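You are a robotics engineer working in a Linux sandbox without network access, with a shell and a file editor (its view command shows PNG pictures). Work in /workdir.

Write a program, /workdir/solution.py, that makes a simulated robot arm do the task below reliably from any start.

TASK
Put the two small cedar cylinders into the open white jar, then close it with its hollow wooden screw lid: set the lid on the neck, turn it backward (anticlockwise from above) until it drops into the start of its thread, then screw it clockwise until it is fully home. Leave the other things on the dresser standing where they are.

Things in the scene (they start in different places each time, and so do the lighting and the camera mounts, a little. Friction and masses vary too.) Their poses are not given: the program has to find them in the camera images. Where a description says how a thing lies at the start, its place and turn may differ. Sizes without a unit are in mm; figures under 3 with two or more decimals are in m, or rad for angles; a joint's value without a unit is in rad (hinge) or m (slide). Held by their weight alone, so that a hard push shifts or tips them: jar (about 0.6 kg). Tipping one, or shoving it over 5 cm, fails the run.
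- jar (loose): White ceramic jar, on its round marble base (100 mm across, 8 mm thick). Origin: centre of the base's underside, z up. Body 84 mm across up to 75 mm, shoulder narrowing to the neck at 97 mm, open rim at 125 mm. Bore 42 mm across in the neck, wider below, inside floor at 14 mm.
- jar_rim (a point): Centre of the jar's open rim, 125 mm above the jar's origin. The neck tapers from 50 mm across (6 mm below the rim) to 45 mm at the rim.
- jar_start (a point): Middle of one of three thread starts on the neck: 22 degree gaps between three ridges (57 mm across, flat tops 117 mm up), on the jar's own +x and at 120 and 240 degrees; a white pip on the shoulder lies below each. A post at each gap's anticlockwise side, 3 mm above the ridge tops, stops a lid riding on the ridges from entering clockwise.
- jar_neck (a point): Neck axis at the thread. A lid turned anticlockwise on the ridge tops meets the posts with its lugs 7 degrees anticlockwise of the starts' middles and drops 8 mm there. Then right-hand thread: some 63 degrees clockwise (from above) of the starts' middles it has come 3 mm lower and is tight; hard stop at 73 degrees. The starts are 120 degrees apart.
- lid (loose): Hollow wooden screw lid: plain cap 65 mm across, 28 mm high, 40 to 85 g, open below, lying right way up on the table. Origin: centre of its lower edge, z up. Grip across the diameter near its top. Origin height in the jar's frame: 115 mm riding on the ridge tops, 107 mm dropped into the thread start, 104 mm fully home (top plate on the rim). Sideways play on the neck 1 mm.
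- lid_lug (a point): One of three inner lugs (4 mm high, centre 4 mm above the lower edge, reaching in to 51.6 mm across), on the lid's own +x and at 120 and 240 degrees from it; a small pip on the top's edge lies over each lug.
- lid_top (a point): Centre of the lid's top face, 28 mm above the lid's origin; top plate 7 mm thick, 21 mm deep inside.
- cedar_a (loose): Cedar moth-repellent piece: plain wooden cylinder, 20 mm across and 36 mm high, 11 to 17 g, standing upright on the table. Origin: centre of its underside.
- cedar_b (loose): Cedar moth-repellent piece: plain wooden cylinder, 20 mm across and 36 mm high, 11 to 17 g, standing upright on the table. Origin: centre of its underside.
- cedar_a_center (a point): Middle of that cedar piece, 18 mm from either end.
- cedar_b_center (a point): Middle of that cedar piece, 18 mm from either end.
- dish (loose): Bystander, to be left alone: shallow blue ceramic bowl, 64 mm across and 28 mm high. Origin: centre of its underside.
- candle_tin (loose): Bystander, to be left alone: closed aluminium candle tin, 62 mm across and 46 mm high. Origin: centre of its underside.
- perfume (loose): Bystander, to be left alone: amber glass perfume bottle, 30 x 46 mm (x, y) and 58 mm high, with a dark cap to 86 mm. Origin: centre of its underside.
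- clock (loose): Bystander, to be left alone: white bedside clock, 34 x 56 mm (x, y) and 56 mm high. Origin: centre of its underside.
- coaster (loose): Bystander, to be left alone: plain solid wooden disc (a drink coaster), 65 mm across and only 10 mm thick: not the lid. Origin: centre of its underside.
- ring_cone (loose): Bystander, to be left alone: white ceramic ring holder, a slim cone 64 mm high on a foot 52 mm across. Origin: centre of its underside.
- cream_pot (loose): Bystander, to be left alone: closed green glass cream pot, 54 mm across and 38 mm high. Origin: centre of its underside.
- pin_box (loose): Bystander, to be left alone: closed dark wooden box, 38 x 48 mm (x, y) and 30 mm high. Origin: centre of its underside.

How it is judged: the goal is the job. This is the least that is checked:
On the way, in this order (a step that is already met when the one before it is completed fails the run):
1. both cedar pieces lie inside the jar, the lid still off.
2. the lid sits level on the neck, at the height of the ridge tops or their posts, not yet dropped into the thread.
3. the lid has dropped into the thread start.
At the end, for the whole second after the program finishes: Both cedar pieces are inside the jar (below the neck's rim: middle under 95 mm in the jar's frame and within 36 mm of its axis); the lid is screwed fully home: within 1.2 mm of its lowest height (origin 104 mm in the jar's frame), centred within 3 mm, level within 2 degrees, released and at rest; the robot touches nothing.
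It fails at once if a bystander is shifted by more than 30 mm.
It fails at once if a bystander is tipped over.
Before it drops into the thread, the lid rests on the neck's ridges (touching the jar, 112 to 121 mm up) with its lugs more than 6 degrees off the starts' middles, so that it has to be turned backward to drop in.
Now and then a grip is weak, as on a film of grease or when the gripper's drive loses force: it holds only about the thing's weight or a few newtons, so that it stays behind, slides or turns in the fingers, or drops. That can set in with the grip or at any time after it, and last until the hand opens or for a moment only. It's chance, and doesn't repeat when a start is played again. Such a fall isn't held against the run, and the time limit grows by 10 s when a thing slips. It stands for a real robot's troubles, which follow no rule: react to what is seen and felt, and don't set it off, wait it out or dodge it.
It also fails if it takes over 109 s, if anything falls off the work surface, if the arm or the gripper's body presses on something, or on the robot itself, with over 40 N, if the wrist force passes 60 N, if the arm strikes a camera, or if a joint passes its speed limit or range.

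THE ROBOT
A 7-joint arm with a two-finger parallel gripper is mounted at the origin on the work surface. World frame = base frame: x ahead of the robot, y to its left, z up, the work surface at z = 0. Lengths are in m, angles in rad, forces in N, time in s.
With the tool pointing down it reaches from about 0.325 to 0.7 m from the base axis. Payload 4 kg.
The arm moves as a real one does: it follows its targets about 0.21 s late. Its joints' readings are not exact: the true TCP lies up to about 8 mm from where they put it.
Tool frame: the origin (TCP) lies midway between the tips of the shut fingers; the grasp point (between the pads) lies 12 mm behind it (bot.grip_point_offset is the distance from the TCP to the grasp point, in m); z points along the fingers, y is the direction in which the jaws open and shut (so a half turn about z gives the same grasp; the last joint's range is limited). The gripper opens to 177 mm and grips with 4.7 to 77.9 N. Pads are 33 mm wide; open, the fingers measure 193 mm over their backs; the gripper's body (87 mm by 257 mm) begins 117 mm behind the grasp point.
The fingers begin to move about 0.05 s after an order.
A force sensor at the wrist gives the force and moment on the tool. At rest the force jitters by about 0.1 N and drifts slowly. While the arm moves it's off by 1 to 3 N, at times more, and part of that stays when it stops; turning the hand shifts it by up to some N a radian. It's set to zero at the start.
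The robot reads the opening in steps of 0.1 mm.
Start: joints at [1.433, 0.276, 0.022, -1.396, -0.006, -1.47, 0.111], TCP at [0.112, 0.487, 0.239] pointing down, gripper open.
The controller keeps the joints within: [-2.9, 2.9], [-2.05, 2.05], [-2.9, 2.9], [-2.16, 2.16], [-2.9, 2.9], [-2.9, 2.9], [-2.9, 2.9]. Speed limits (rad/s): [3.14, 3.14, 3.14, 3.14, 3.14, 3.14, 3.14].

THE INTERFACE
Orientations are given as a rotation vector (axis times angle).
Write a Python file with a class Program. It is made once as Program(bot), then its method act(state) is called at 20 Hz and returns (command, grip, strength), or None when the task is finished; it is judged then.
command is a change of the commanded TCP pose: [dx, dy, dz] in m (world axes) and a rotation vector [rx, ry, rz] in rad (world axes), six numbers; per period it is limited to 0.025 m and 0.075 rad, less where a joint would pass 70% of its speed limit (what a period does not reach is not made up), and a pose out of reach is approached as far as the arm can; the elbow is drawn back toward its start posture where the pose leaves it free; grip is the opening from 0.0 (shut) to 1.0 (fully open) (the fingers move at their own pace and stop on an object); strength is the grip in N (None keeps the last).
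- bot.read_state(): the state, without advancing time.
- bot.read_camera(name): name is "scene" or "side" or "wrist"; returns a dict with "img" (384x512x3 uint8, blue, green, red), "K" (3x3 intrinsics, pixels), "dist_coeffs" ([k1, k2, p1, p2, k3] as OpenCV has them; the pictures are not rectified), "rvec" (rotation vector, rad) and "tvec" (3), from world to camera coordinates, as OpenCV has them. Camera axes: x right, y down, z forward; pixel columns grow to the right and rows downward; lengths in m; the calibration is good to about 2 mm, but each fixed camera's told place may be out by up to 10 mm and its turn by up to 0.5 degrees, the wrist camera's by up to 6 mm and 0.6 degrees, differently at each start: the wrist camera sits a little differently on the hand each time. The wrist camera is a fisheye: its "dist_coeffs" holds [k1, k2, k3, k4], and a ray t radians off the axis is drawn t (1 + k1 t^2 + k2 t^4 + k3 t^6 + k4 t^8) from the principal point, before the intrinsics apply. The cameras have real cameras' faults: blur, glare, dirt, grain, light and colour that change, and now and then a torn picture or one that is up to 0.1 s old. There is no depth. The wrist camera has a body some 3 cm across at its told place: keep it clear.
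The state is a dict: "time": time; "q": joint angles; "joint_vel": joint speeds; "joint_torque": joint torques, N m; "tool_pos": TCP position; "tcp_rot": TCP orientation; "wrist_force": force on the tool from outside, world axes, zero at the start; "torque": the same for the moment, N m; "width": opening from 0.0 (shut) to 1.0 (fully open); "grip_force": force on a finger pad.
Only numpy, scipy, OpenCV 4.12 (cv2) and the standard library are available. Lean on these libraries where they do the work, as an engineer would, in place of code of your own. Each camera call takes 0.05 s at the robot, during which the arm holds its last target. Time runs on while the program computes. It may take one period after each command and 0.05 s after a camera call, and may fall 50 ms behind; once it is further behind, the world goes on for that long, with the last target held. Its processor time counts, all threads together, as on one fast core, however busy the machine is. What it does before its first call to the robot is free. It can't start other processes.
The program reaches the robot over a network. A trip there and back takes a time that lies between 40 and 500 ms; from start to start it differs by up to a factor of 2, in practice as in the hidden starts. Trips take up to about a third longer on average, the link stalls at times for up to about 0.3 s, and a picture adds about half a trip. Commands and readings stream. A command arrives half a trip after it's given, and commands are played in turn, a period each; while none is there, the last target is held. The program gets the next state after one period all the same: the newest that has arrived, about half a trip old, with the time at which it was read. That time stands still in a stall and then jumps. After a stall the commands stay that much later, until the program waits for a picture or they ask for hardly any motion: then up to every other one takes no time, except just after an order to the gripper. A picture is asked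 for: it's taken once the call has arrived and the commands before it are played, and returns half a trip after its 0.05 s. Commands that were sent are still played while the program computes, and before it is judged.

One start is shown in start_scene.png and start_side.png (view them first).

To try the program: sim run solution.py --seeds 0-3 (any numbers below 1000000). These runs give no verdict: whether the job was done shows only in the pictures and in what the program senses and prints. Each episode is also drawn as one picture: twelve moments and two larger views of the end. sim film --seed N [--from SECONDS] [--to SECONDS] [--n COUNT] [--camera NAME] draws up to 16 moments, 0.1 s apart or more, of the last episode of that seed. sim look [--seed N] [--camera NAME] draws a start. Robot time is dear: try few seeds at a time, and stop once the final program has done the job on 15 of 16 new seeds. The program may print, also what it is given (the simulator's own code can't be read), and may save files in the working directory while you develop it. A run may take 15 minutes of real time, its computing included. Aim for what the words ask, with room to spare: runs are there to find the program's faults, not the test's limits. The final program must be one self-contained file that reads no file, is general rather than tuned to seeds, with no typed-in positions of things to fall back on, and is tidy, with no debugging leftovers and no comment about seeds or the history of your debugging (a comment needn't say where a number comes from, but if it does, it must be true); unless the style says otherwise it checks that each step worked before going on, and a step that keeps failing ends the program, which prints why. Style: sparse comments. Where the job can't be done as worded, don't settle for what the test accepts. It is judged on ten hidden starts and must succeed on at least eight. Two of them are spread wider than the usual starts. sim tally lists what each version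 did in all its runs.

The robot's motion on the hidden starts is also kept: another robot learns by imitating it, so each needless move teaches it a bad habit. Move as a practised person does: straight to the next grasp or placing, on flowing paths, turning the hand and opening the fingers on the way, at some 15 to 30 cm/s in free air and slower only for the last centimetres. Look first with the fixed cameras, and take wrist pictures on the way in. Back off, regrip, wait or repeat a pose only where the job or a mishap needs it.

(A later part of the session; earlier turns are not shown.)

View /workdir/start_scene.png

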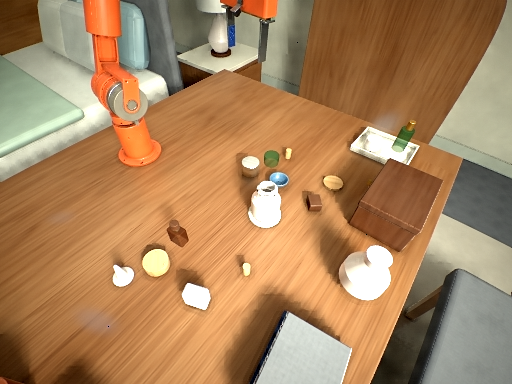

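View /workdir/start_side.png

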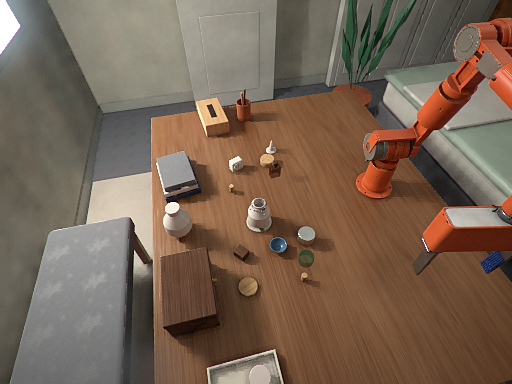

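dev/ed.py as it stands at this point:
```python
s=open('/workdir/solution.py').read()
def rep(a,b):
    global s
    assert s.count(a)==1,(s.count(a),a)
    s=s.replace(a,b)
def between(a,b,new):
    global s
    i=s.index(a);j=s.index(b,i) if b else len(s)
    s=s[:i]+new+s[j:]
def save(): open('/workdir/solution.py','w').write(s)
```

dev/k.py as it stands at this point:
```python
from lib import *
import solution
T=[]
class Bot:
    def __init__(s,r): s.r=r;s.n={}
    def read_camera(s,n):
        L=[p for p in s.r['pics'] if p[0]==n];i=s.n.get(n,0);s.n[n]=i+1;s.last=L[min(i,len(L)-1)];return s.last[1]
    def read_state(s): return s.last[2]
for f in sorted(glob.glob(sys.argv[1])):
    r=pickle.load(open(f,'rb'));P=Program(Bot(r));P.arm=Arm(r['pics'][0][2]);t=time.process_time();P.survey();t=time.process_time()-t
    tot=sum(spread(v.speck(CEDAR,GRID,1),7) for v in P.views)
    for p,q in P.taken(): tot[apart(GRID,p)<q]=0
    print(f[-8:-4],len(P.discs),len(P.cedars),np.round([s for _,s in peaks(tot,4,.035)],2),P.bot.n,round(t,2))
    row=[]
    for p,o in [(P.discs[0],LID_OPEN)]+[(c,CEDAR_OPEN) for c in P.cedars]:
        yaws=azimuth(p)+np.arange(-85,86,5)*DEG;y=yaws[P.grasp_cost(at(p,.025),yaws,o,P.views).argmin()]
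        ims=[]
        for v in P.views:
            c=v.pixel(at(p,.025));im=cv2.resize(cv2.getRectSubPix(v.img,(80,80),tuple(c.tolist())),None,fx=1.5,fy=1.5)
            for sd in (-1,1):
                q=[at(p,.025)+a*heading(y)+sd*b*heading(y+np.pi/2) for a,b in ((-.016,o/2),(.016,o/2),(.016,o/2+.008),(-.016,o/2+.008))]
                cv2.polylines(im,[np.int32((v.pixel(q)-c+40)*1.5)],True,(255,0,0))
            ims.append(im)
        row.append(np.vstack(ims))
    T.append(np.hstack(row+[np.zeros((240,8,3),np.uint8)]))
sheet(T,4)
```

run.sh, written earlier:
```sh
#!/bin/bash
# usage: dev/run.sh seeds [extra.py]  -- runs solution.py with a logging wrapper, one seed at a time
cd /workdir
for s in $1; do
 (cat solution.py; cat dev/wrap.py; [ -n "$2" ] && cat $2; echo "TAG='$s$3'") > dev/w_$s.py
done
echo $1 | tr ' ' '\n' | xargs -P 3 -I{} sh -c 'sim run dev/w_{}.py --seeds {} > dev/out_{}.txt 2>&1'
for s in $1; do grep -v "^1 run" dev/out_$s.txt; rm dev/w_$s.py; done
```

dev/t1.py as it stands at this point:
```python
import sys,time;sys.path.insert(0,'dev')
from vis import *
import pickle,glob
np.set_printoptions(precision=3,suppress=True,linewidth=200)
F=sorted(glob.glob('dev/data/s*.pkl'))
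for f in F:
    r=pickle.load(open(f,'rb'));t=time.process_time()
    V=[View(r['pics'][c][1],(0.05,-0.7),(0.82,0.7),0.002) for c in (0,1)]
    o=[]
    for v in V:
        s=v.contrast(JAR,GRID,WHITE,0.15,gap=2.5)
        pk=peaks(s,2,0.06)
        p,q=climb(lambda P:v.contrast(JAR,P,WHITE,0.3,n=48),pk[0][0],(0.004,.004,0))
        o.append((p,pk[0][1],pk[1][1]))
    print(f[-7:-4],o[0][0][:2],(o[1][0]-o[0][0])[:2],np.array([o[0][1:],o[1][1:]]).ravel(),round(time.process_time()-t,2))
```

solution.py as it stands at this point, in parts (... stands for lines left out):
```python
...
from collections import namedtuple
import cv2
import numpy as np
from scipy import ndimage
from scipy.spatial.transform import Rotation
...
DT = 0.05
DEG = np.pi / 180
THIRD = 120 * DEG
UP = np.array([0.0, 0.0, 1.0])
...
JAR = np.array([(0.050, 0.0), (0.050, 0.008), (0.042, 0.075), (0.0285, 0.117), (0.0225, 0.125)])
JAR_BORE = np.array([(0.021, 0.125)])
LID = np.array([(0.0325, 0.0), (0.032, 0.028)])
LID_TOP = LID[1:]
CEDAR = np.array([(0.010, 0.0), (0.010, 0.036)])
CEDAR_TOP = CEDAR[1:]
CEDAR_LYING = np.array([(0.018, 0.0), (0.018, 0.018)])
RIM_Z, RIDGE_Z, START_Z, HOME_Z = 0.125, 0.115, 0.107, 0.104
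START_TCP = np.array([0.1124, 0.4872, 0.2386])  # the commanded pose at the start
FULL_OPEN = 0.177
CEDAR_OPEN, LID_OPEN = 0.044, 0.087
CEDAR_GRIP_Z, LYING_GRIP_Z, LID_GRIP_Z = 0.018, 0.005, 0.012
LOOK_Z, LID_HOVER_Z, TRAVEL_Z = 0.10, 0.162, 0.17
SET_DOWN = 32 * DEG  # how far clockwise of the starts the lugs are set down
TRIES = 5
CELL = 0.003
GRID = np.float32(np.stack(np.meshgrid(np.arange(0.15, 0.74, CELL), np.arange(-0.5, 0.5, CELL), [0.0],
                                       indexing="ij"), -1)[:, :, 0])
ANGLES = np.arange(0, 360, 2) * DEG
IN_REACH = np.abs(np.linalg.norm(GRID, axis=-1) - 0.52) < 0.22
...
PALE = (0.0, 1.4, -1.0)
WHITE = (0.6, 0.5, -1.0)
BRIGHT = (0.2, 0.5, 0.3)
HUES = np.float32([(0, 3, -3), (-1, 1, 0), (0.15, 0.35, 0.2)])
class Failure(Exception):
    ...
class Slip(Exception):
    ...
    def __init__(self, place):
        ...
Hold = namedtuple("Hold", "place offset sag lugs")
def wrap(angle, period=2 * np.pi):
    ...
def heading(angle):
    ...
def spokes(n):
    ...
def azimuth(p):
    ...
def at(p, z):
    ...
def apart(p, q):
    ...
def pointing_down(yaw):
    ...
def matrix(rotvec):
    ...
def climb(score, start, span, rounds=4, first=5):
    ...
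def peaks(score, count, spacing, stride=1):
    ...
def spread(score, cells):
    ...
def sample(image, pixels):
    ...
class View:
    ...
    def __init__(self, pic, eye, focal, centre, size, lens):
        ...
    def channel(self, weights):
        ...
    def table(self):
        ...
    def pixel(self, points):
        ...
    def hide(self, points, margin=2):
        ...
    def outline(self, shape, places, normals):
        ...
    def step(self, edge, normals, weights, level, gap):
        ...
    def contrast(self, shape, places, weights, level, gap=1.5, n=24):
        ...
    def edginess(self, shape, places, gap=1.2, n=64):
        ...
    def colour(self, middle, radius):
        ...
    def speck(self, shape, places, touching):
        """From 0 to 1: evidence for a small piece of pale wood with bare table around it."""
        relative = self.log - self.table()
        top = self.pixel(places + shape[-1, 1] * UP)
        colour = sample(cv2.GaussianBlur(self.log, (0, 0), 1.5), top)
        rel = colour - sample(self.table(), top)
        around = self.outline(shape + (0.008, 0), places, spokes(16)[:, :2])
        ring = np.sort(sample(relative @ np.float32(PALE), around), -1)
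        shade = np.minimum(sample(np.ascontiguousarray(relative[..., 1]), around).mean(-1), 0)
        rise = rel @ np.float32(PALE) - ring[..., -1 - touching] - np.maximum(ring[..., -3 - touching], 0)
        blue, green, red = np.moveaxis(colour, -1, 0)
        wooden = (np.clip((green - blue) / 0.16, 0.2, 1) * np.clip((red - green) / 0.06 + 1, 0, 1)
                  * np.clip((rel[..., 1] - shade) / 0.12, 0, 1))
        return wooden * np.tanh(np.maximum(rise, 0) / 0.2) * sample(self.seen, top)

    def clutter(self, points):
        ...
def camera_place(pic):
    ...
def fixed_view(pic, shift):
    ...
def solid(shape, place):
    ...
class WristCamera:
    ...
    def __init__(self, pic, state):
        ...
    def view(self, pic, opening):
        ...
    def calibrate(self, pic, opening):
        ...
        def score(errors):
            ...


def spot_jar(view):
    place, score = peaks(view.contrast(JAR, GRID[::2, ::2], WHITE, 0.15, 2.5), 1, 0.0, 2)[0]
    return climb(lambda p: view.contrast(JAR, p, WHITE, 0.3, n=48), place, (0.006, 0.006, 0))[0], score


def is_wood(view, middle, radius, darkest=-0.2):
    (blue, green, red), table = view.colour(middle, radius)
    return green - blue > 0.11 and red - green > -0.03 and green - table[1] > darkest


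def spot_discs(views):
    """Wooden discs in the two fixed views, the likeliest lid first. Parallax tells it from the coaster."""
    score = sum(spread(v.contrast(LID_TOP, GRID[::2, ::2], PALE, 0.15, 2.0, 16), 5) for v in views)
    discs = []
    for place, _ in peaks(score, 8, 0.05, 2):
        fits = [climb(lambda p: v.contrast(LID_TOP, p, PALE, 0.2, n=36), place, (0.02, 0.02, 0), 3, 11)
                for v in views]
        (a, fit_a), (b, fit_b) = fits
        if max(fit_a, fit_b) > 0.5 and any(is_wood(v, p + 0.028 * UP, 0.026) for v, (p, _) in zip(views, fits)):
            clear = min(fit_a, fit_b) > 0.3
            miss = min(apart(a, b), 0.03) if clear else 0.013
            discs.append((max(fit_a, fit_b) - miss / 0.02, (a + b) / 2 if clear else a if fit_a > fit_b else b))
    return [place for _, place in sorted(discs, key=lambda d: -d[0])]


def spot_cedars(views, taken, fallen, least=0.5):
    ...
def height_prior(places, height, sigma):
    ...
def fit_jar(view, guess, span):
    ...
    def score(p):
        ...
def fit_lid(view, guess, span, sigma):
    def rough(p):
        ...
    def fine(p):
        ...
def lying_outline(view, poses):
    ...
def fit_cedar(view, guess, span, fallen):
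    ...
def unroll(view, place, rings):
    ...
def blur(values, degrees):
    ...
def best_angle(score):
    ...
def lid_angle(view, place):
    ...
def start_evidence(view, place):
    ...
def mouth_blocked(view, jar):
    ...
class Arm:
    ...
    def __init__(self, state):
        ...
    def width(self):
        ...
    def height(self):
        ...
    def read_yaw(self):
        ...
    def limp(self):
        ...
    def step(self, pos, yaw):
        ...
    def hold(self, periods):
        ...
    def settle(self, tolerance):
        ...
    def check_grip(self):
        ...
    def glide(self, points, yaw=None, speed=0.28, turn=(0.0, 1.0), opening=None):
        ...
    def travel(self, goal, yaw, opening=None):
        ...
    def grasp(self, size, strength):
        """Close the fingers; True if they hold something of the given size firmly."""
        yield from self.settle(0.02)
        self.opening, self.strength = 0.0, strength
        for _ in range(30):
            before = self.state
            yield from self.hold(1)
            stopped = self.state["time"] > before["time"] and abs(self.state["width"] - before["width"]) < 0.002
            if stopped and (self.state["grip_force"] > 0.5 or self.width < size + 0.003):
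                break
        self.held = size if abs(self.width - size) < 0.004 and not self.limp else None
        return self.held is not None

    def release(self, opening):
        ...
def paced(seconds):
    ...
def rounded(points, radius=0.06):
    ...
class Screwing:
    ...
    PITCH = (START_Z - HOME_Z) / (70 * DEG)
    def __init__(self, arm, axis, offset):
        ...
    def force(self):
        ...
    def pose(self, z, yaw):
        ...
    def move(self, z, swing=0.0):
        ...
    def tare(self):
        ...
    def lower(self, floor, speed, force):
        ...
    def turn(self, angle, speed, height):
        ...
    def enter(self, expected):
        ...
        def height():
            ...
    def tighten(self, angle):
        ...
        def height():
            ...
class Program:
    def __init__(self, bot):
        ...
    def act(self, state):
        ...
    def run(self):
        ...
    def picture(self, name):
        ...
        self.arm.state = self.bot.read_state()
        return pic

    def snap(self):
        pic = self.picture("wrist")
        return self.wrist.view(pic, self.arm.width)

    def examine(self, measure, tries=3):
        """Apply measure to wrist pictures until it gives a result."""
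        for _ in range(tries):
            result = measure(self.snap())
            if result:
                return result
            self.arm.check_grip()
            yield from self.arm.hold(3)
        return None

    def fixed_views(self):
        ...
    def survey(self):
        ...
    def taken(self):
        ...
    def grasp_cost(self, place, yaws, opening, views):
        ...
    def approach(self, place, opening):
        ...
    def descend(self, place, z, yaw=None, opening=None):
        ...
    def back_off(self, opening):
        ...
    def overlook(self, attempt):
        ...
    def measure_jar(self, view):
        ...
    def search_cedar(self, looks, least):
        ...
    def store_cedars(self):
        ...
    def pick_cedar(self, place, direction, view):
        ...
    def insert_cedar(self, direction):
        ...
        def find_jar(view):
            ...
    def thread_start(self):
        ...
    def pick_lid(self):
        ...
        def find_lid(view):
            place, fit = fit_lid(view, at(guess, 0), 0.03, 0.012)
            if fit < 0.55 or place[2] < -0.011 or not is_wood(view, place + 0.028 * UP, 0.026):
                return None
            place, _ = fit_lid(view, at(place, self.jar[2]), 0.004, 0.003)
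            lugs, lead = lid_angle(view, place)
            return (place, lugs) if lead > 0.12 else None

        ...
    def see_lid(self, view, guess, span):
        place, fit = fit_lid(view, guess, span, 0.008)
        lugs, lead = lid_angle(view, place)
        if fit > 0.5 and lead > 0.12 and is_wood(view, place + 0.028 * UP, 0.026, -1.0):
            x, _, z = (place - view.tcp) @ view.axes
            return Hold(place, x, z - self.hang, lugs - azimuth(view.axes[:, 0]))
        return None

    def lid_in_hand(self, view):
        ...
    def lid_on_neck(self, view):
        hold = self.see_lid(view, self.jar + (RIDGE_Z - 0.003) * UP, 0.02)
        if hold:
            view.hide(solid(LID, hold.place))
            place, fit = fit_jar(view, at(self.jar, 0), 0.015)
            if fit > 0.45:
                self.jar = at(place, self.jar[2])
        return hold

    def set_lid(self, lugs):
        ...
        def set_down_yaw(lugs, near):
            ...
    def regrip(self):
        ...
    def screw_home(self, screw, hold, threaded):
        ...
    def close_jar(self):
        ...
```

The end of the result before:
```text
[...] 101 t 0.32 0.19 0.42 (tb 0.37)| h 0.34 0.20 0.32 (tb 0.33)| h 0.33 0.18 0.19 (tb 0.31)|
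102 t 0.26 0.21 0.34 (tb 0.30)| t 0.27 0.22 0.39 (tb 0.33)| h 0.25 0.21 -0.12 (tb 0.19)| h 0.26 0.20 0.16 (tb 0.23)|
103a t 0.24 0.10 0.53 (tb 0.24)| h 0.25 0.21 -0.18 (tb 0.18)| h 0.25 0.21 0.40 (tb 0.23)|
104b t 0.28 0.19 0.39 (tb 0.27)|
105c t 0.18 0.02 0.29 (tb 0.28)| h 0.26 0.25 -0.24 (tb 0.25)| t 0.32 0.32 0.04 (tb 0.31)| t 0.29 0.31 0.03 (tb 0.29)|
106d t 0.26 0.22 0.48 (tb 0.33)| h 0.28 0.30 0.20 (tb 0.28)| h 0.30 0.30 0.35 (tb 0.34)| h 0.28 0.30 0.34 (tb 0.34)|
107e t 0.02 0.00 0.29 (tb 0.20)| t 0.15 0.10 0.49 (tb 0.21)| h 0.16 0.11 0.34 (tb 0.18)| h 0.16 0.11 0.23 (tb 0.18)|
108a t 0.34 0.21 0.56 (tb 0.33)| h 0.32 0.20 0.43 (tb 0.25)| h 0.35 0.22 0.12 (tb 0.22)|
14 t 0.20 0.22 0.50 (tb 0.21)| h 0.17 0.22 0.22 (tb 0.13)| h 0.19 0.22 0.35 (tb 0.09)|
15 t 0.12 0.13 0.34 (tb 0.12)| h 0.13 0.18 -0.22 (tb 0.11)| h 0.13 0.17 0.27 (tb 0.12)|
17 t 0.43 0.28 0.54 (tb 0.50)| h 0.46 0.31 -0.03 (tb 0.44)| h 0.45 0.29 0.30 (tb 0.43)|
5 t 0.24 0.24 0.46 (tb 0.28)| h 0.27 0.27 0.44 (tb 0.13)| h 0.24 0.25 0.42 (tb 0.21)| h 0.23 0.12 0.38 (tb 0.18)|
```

```bash
cd /workdir/dev; python3 - <<'E'
from ed import *
between('def is_wood','def spot_discs','''def tint(view, lid):
    """What the top of a disc looks like: "wood", "glare" (too bright to tell) or "other"."""
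    (blue, green, red), table = view.colour(lid + LID_TOP[0, 1] * UP, 0.026)
    if red - green > -0.03 and green - blue > max(table[1] - table[0] - 0.14, 0.04):
        return "wood"
    return "glare" if min(green, red) > np.log(265) else "other"


''')
between('        if max(fit_a, fit_b) > 0.5 and any','    return [place for _, place','''        tints = [tint(view, p) for view, (p, fit) in zip(views, fits) if fit > 0.3]
        if max(fit_a, fit_b) > 0.5 and ("wood" in tints or "other" not in tints):
            both = len(tints) == 2
            miss = min(apart(a, b), 0.03) if both else 0.013
            rank = max(fit_a, fit_b) - miss / 0.02 + 0.5 * ("wood" in tints)
            discs.append((rank, (a + b) / 2 if both else a if fit_a > fit_b else b))
''')
rep("or not is_wood(view, place + 0.028 * UP, 0.026):",'or tint(view, place) == "other":')
rep(" and is_wood(view, place + 0.028 * UP, 0.026, -1.0):",":")
rep('''        if hold:
            view.hide(solid(LID, hold.place))
            place, fit = fit_jar(view, at(self.jar, 0), 0.015)
            if fit > 0.45:
                self.jar = at(place, self.jar[2])
        return hold
''','''        if not hold or tint(view, hold.place) != "wood":
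            return None
        view.hide(solid(LID, hold.place))
        place, fit = fit_jar(view, at(self.jar, 0), 0.015)
        if fit > 0.45:
            self.jar = at(place, self.jar[2])
        return hold
''')
rep("def examine(self, measure, tries=3):","def examine(self, measure, tries=4):")
rep('''        wooden = (np.clip((green - blue) / 0.16, 0.2, 1) *''','''        yellow = np.clip(0.8 * (green - rel[..., 1] - blue + rel[..., 0]), 0.06, 0.16)
        wooden = (np.clip((green - blue) / yellow, 0.2, 1) *''')
rep("abs(self.width - size) < 0.004","abs(self.width + 0.0005 - size) < 0.0025")
save()
E
cd ..; python3 dev/k.py 'dev/data/s*.pkl' | cut -c1-36 | paste - - - -; cp dev/o.png dev/o2.png; dev/run.sh "104b 105c 109b 110h 111g 112f" dev/inject.py | grep -v "fit_jar\|lid_angle"
```

View /workdir/dev/o2.png

```text
s000 3 2 [1.93 0.98 0.58 0.41] {'wri	s001 3 2 [1.93 1.92 0.61 0.5 ] {'wri	s002 3 2 [1.83 0.99 0.84 0.68] {'wri	s003 2 2 [1.8  1.03 0.37 0.37] {'wri
s004 2 2 [1.88 0.86 0.34 0.26] {'wri	s005 3 2 [1.88 1.84 0.83 0.54] {'wri	s006 3 2 [1.96 1.83 0.45 0.42] {'wri	s007 3 2 [1.92 1.41 0.72 0.49] {'wri
s008 4 2 [1.89 1.75 0.3  0.21] {'wri	s009 2 2 [1.78 1.71 0.3  0.21] {'wri	s010 3 2 [1.9  1.3  0.38 0.36] {'wri	s011 2 2 [1.82 1.   0.37 0.33] {'wri
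s012 4 2 [1.98 1.88 0.8  0.54] {'wri	s013 2 2 [1.71 1.36 0.4  0.19] {'wri	s014 3 2 [1.93 1.73 0.74 0.6 ] {'wri	s015 2 2 [1.68 1.62 0.77 0.51] {'wri
s016 2 2 [1.74 1.63 0.63 0.61] {'wri	s017 3 2 [1.85 1.63 0.28 0.26] {'wri	s018 3 2 [1.87 1.83 0.48 0.47] {'wri	s019 3 2 [1.82 1.04 0.38 0.31] {'wri
seed 104: ran (42.24 s, 0.56 s of it while the program computed)
 peaks : {'wrist_N': 14.06, 'joint_speed': 0.34}
 printed:
 4.3 fit_cedar (([549.8, 218.3, 0. ]), ([3.7, 4.3]), None)
 5.8 grasp (True, 19.5, 15.0)
 11.1 fit_cedar (([573.3, 144.7, 0. ]), ([0.2, 5.8]), None)
 12.6 grasp (True, 19.5, 15.0)
 17.7 fit_lid (([637.2, -65.3, 1.5]), 0.96, ([ 2.5, -6.9, 104.6]))
 17.7 fit_lid (([637.3, -65.3, 1.9]), 0.96, ([ 2.6, -6.9, 104.1]))
 19.3 grasp (True, 64.3, 20.0)
 19.3 pick_lid ('start', ([112. , 2.21]))
 INJECT 20.1417 [ 0.601 -0.039 0.169]
 21.2 fit_lid (([522.4, 9.5, 150.8]), 0.41, ([-11.5, 6.1, 12. ]))
 The lid slipped from the fingers.
 23.4 fit_lid (([548.8, 5. , 120.5]), 0.76, ([15.9, 5.5, 41.4]))
 23.9 fit_lid (([549.1, 5.4, 120.8]), 0.77, ([16. , 5.7, 41.1]))
 24.4 fit_lid (([549.1, 5.3, 121.1]), 0.79, ([16.2, 5.2, 40.9]))
 24.9 fit_lid (([548.9, 5.5, 120.6]), 0.78, ([16.3, 5.4, 41.4]))
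 25.0 regrip None
 28.1 fit_lid (([628.2, -37.5, 2.9]), 0.95, ([ 1.5, -6.6, 103.6]))
 28.1 fit_lid (([628.1, -37.4, 2.4]), 0.95, ([ 1.4, -6.7, 104.1]))
 29.6 grasp (True, 64.2, 20.0)
 29.6 pick_lid ('start', ([112. , 2.21]))
 31.4 fit_lid (([534. , 9.7, 147.8]), 0.84, ([-1.5, -0.4, 14.7]))
 33.9 lower (True, 128.2)
 34.2 lower (True, 127.9)
 36.6 lower (False, 120.8)
 36.7 lower (True, 120.2)
 36.7 enter (True, 39, 120.2)
 39.1 tighten 117.0
 39.4 fit_lid (([533.4, 12.2, 101.7]), 0.84, ([-1.7, -0.7, 15.2]))
 39.4 screw_home True
seed 104 drawn, picture: /workdir/pics/film_42_104.png
seed 105: ran (74.22 s, 0.72 s of it while the program computed)
 peaks : {'wrist_N': 45.89, 'joint_speed': 0.39}
 printed:
 4.2 fit_cedar (([497. , 297.6, 0. ]), ([5. , 2.6]), None)
 5.7 grasp (True, 19.5, 15.0)
 12.1 fit_cedar (([ 524.8, -223.4, 0. ]), ([11.8, 12.6]), None)
 13.7 grasp (True, 19.5, 15.0)
 19.1 fit_lid (([ 436.4, -222.9, 1.9]), 0.85, ([ 3.1, -15. , 106. ]))
 19.1 fit_lid (([ 436.4, -223. , 2.3]), 0.86, ([ 3.2, -14.9, 105.6]))
 20.8 grasp (True, 64.3, 20.0)
 20.8 pick_lid ('start', ([6., 3.]))
 23.0 fit_lid (([474.8, -66.5, 151.2]), 0.79, ([-0.4, -0.7, 13.2]))
 INJECT 23.1167 [ 0.475 -0.065 0.16 ]
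 The lid slipped from the fingers.
 26.1 fit_lid (([491.9, -71.2, 118.9]), 0.71, ([17.3, 4. , 42.7]))
 26.6 fit_lid (([493.1, -72. , 121.8]), 0.57, ([18.5, 4.6, 40.1]))
 27.1 fit_lid (([492. , -71.5, 119.3]), 0.71, ([17.3, 4.3, 42.8]))
 27.6 fit_lid (([491.8, -71.5, 118.9]), 0.7, ([17.1, 4.3, 43.3]))
 27.8 regrip None
 31.4 fit_lid (([ 422.2, -169.8, -8.1]), 0.86, ([-10.7, -17.2, 112.8]))
 31.4 fit_lid (([ 424.1, -172.6, 0.9]), 0.81, ([ -7.4, -17.4, 103.8]))
 33.0 grasp (True, 63.8, 20.0)
 33.0 pick_lid ('start', ([6., 3.]))
 34.9 fit_lid (([473.5, -65.3, 145.5]), 0.81, ([-1.1, -1.4, 17.5]))
 37.7 lower (True, 136.8)
 37.7 lower (True, 136.8)
 40.0 lower (True, 136.5)
 42.1 lower (True, 133.7)
 44.3 lower (True, 133.4)
 46.6 lower (True, 132.9)
 48.8 lower (True, 132.5)
 48.8 enter (False, 39, 132.5)
 48.8 screw_home False
 54.2 fit_lid (([499.3, -73.8, 116.9]), 0.73, ([25.6, 5.7, 38.7]))
 56.3 grasp (False, 60.6, 19.3)
 56.3 regrip None
 58.1 fit_lid (([489.3, -70.3, 123.5]), 0.48, ([14.4, 5.1, 38.1]))
 58.6 fit_lid (([491.2, -71.7, 125. ]), 0.51, ([16.6, 4.7, 36.9]))
 59.1 fit_lid (([488.7, -70.5, 122. ]), 0.47, ([13.9, 3.7, 40. ]))
 59.6 fit_lid (([488.8, -70.7, 122.2]), 0.48, ([14.1, 4. , 39.7]))
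 59.8 regrip None
 63.3 fit_lid (([430.7, 185.1, -1.8]), 0.53, ([ 6.9, -6.4, 109.2]))
 63.9 fit_lid (([430.1, 184.9, -3.3]), 0.5, ([ 7.8, -10.2, 103.5]))
 64.4 fit_lid (([429.8, 185.1, -4.4]), 0.54, ([ 8.8, -10.4, 103.8]))
 64.9 fit_lid (([429.9, 184.9, -4.7]), 0.49, ([ 8.1, -10. , 104.6]))
 68.8 fit_lid (([394. , -26. , 2.9]), 0.21, ([ 6.2, 32. , 102.5]))
 69.4 fit_lid (([393.4, -27.4, -0.1]), 0.23, ([ 5.7, 31.9, 100.3]))
 69.9 fit_lid (([395.7, -27. , 4.8]), 0.23, ([ 8.1, 32.7, 95.2]))
 70.4 fit_lid (([395.8, -27.4, 4.4]), 0.22, ([ 8.3, 33.3, 95.4]))
 Stopped: the lid is not to be found lying right way up.
seed 105 drawn, picture: /workdir/pics/film_44_105.png
seed 109: ran (44.29 s, 0.63 s of it while the program computed)
 peaks : {'wrist_N': 17.09, 'joint_speed': 0.4}
 printed:
 2.9 fit_cedar (([339.1, 334.4, 0. ]), ([-5.9, -8.6]), None)
 4.3 grasp (True, 19.5, 15.0)
 9.9 fit_cedar (([ 480.2, -211.6, 0. ]), ([ 0.3, -8.6]), None)
 11.6 grasp (True, 19.5, 15.0)
 A cedar piece slipped from the fingers.
 14.6 fit_cedar (([ 479.1, -211.8, 0. ]), ([ 1. , -0.6]), None)
 16.0 grasp (True, 19.5, 15.0)
 21.3 fit_lid (([ 438.8, -284.5, 2.9]), 0.93, ([ 3. , 6.7, 103.3]))
 21.3 fit_lid (([ 438.2, -284.4, 0.8]), 0.92, ([ 2.4, 6.6, 105.4]))
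 22.7 grasp (True, 64.2, 20.0)
 22.7 pick_lid ('start', ([68. , 1.91]))
 INJECT 23.8167 [ 0.439 -0.197 0.17 ]
 The lid slipped from the fingers.
 29.5 fit_lid (([ 449.8, -207.7, 3.3]), 0.96, ([ 7.5, 3.8, 98.4]))
 29.5 fit_lid (([ 449.5, -207.2, 1.2]), 0.95, ([ 7. , 3.7, 100.5]))
 31.1 grasp (True, 64.3, 20.0)
 31.1 pick_lid ('start', ([68. , 1.91]))
 33.2 fit_lid (([441.8, -13.7, 150.7]), 0.8, ([-0.1, 0.2, 12. ]))
 35.2 lower (True, 129.5)
 35.4 lower (True, 129.0)
 37.7 lower (False, 121.8)
 38.6 lower (True, 119.4)
 38.6 enter (True, 39, 119.4)
 40.9 tighten 116.2
 41.1 fit_lid (([442. , -10.4, 103.5]), 0.81, ([-0.1, 0.1, 12.7]))
 41.1 screw_home True
seed 109 drawn, picture: /workdir/pics/film_43_109.png
seed 110: ran (40.55 s, 0.71 s of it while the program computed)
 peaks : {'wrist_N': 14.0, 'joint_speed': 0.38}
 printed:
 3.4 fit_cedar None
 3.8 fit_cedar None
 4.1 fit_cedar None
 4.5 fit_cedar None
 6.3 fit_cedar (([561.2, 324.2, 0. ]), ([-5.8, 20.2]), None)
 7.7 grasp (True, 19.5, 15.0)
 13.6 search_cedar [([ 0.456, -0.221, 0. ])]
 15.3 fit_cedar (([ 457.8, -212.9, 0. ]), ([1.7, 8.1]), None)
 16.7 grasp (True, 19.5, 15.0)
 21.4 fit_lid (([ 651.5, -128. , 0.4]), 0.81, ([ -9.1, -21.2, 105.9]))
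 21.4 fit_lid (([ 650.9, -127.5, -1.8]), 0.8, ([ -9.8, -21.5, 108.1]))
 22.8 grasp (True, 64.3, 20.0)
 22.8 pick_lid ('start', ([2. , 1.75]))
 INJECT 23.1917 [ 0.651 -0.128 0.075]
 The lid slipped from the fingers.
 26.9 fit_lid (([ 645.6, -129.5, 1.5]), 0.81, ([ -8.8, -22.1, 105.3]))
 26.9 fit_lid (([ 644.6, -128.7, -1.9]), 0.8, ([ -9.9, -22.6, 108.7]))
 28.6 grasp (True, 64.3, 20.0)
 28.6 pick_lid ('start', ([2. , 1.75]))
 30.5 fit_lid (([493.7, -84. , 150.4]), 0.68, ([ 0.2, -0.4, 14.3]))
 32.9 lower (True, 128.1)
 33.1 lower (True, 127.9)
 35.3 lower (False, 120.9)
 35.5 lower (True, 120.2)
 35.5 enter (True, 39, 120.2)
 37.7 tighten 117.0
 37.9 fit_lid (([486.7, -82.8, 103.4]), 0.84, ([-0.1, -0.2, 13.6]))
 37.9 screw_home True
seed 110 drawn, picture: /workdir/pics/film_45_110.png
seed 111: stopped at 27.12 s: the force at the wrist passed 60 N (27.12 s, 0.82 s of it while the program computed)
 peaks : {'wrist_N': 61.12, 'joint_speed': 0.37}
 printed:
 3.9 fit_cedar (([447.4, 204.8, 0. ]), ([-2.6, 5.8]), None)
 5.5 grasp (True, 19.5, 15.0)
 INJECT 7.4833 [ 0.499 -0.128 0.17 ]
 A cedar piece slipped from the fingers.
 11.1 fit_cedar (([524.4, 233.6, 0. ]), ([-6.6, 4.6]), None)
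 12.5 grasp (True, 19.5, 15.0)
 A cedar piece slipped from the fingers.
 14.5 fit_cedar (([524.5, 232.6, 0. ]), ([1.8, 0.3]), None)
 15.9 grasp (True, 19.5, 15.0)
 21.9 search_cedar [([0.63300002, 0.109 , 0. ])]
 24.2 fit_cedar (([610.5, 123.6, 0. ]), ([-22.5, 14.6]), -0.3108867730114901)
seed 111 drawn, picture: /workdir/pics/film_46_111.png
seed 112: ran (48.78 s, 0.27 s of it while the program computed)
 peaks : {'wrist_N': 13.12, 'joint_speed': 0.36}
 printed:
 4.4 fit_cedar (([512.4, -92.3, 0. ]), ([-0.6, 11.8]), None)
 5.9 grasp (True, 19.5, 15.0)
 11.3 fit_cedar (([ 478. , -127.4, 0. ]), ([ 1. , 12.6]), None)
 12.7 grasp (True, 19.5, 15.0)
 19.0 fit_lid (([571.2, 409.2, 0.8]), 0.85, ([ 0.5, -15.4, 106.2]))
 19.0 fit_lid (([571.1, 409.2, 0.5]), 0.85, ([ 0.3, -15.4, 106.4]))
 20.6 grasp (True, 64.2, 20.0)
 20.6 pick_lid ('start', ([70. , 4.71]))
 23.2 fit_lid (([433.2, 119.2, 145.3]), 0.86, ([-0.2, -0.8, 17.8]))
 26.0 lower (True, 131.9)
 28.1 fit_lid (([431.3, 114.8, 113.2]), 0.78, ([-0.1, 0.4, 47.9]))
 29.7 grasp (True, 64.2, 20.0)
 30.2 fit_lid (([431.2, 115.4, 113.1]), 0.83, ([-0.1, -0.5, 12. ]))
 30.2 regrip False
 INJECT 29.725 [0.431 0.115 0.125]
 32.4 lower (False, 118.0)
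 34.0 lower (False, 113.8)
 34.0 enter (True, 35, 113.8)
 36.3 tighten 102.4
 36.6 fit_lid (([426.3, 125. , 93.2]), 0.55, ([-7.5, -7.6, 9.1]))
 36.6 screw_home False
 38.7 fit_lid (([431.5, 114. , 113.7]), 0.76, ([-0.3, 1. , 47.4]))
 40.4 grasp (True, 64.2, 20.0)
 40.6 fit_lid (([431.4, 114.5, 113.4]), 0.85, ([-0.1, -0.5, 12.2]))
 40.6 regrip False
 43.0 lower (False, 118.5)
 43.4 lower (True, 117.6)
 43.4 enter (True, 37, 117.6)
 45.8 tighten 114.5
 46.1 fit_lid (([431. , 115.8, 100.9]), 0.83, ([-0.4, -0.8, 13.5]))
 46.1 screw_home True
seed 112 drawn, picture: /workdir/pics/film_47_112.png
```

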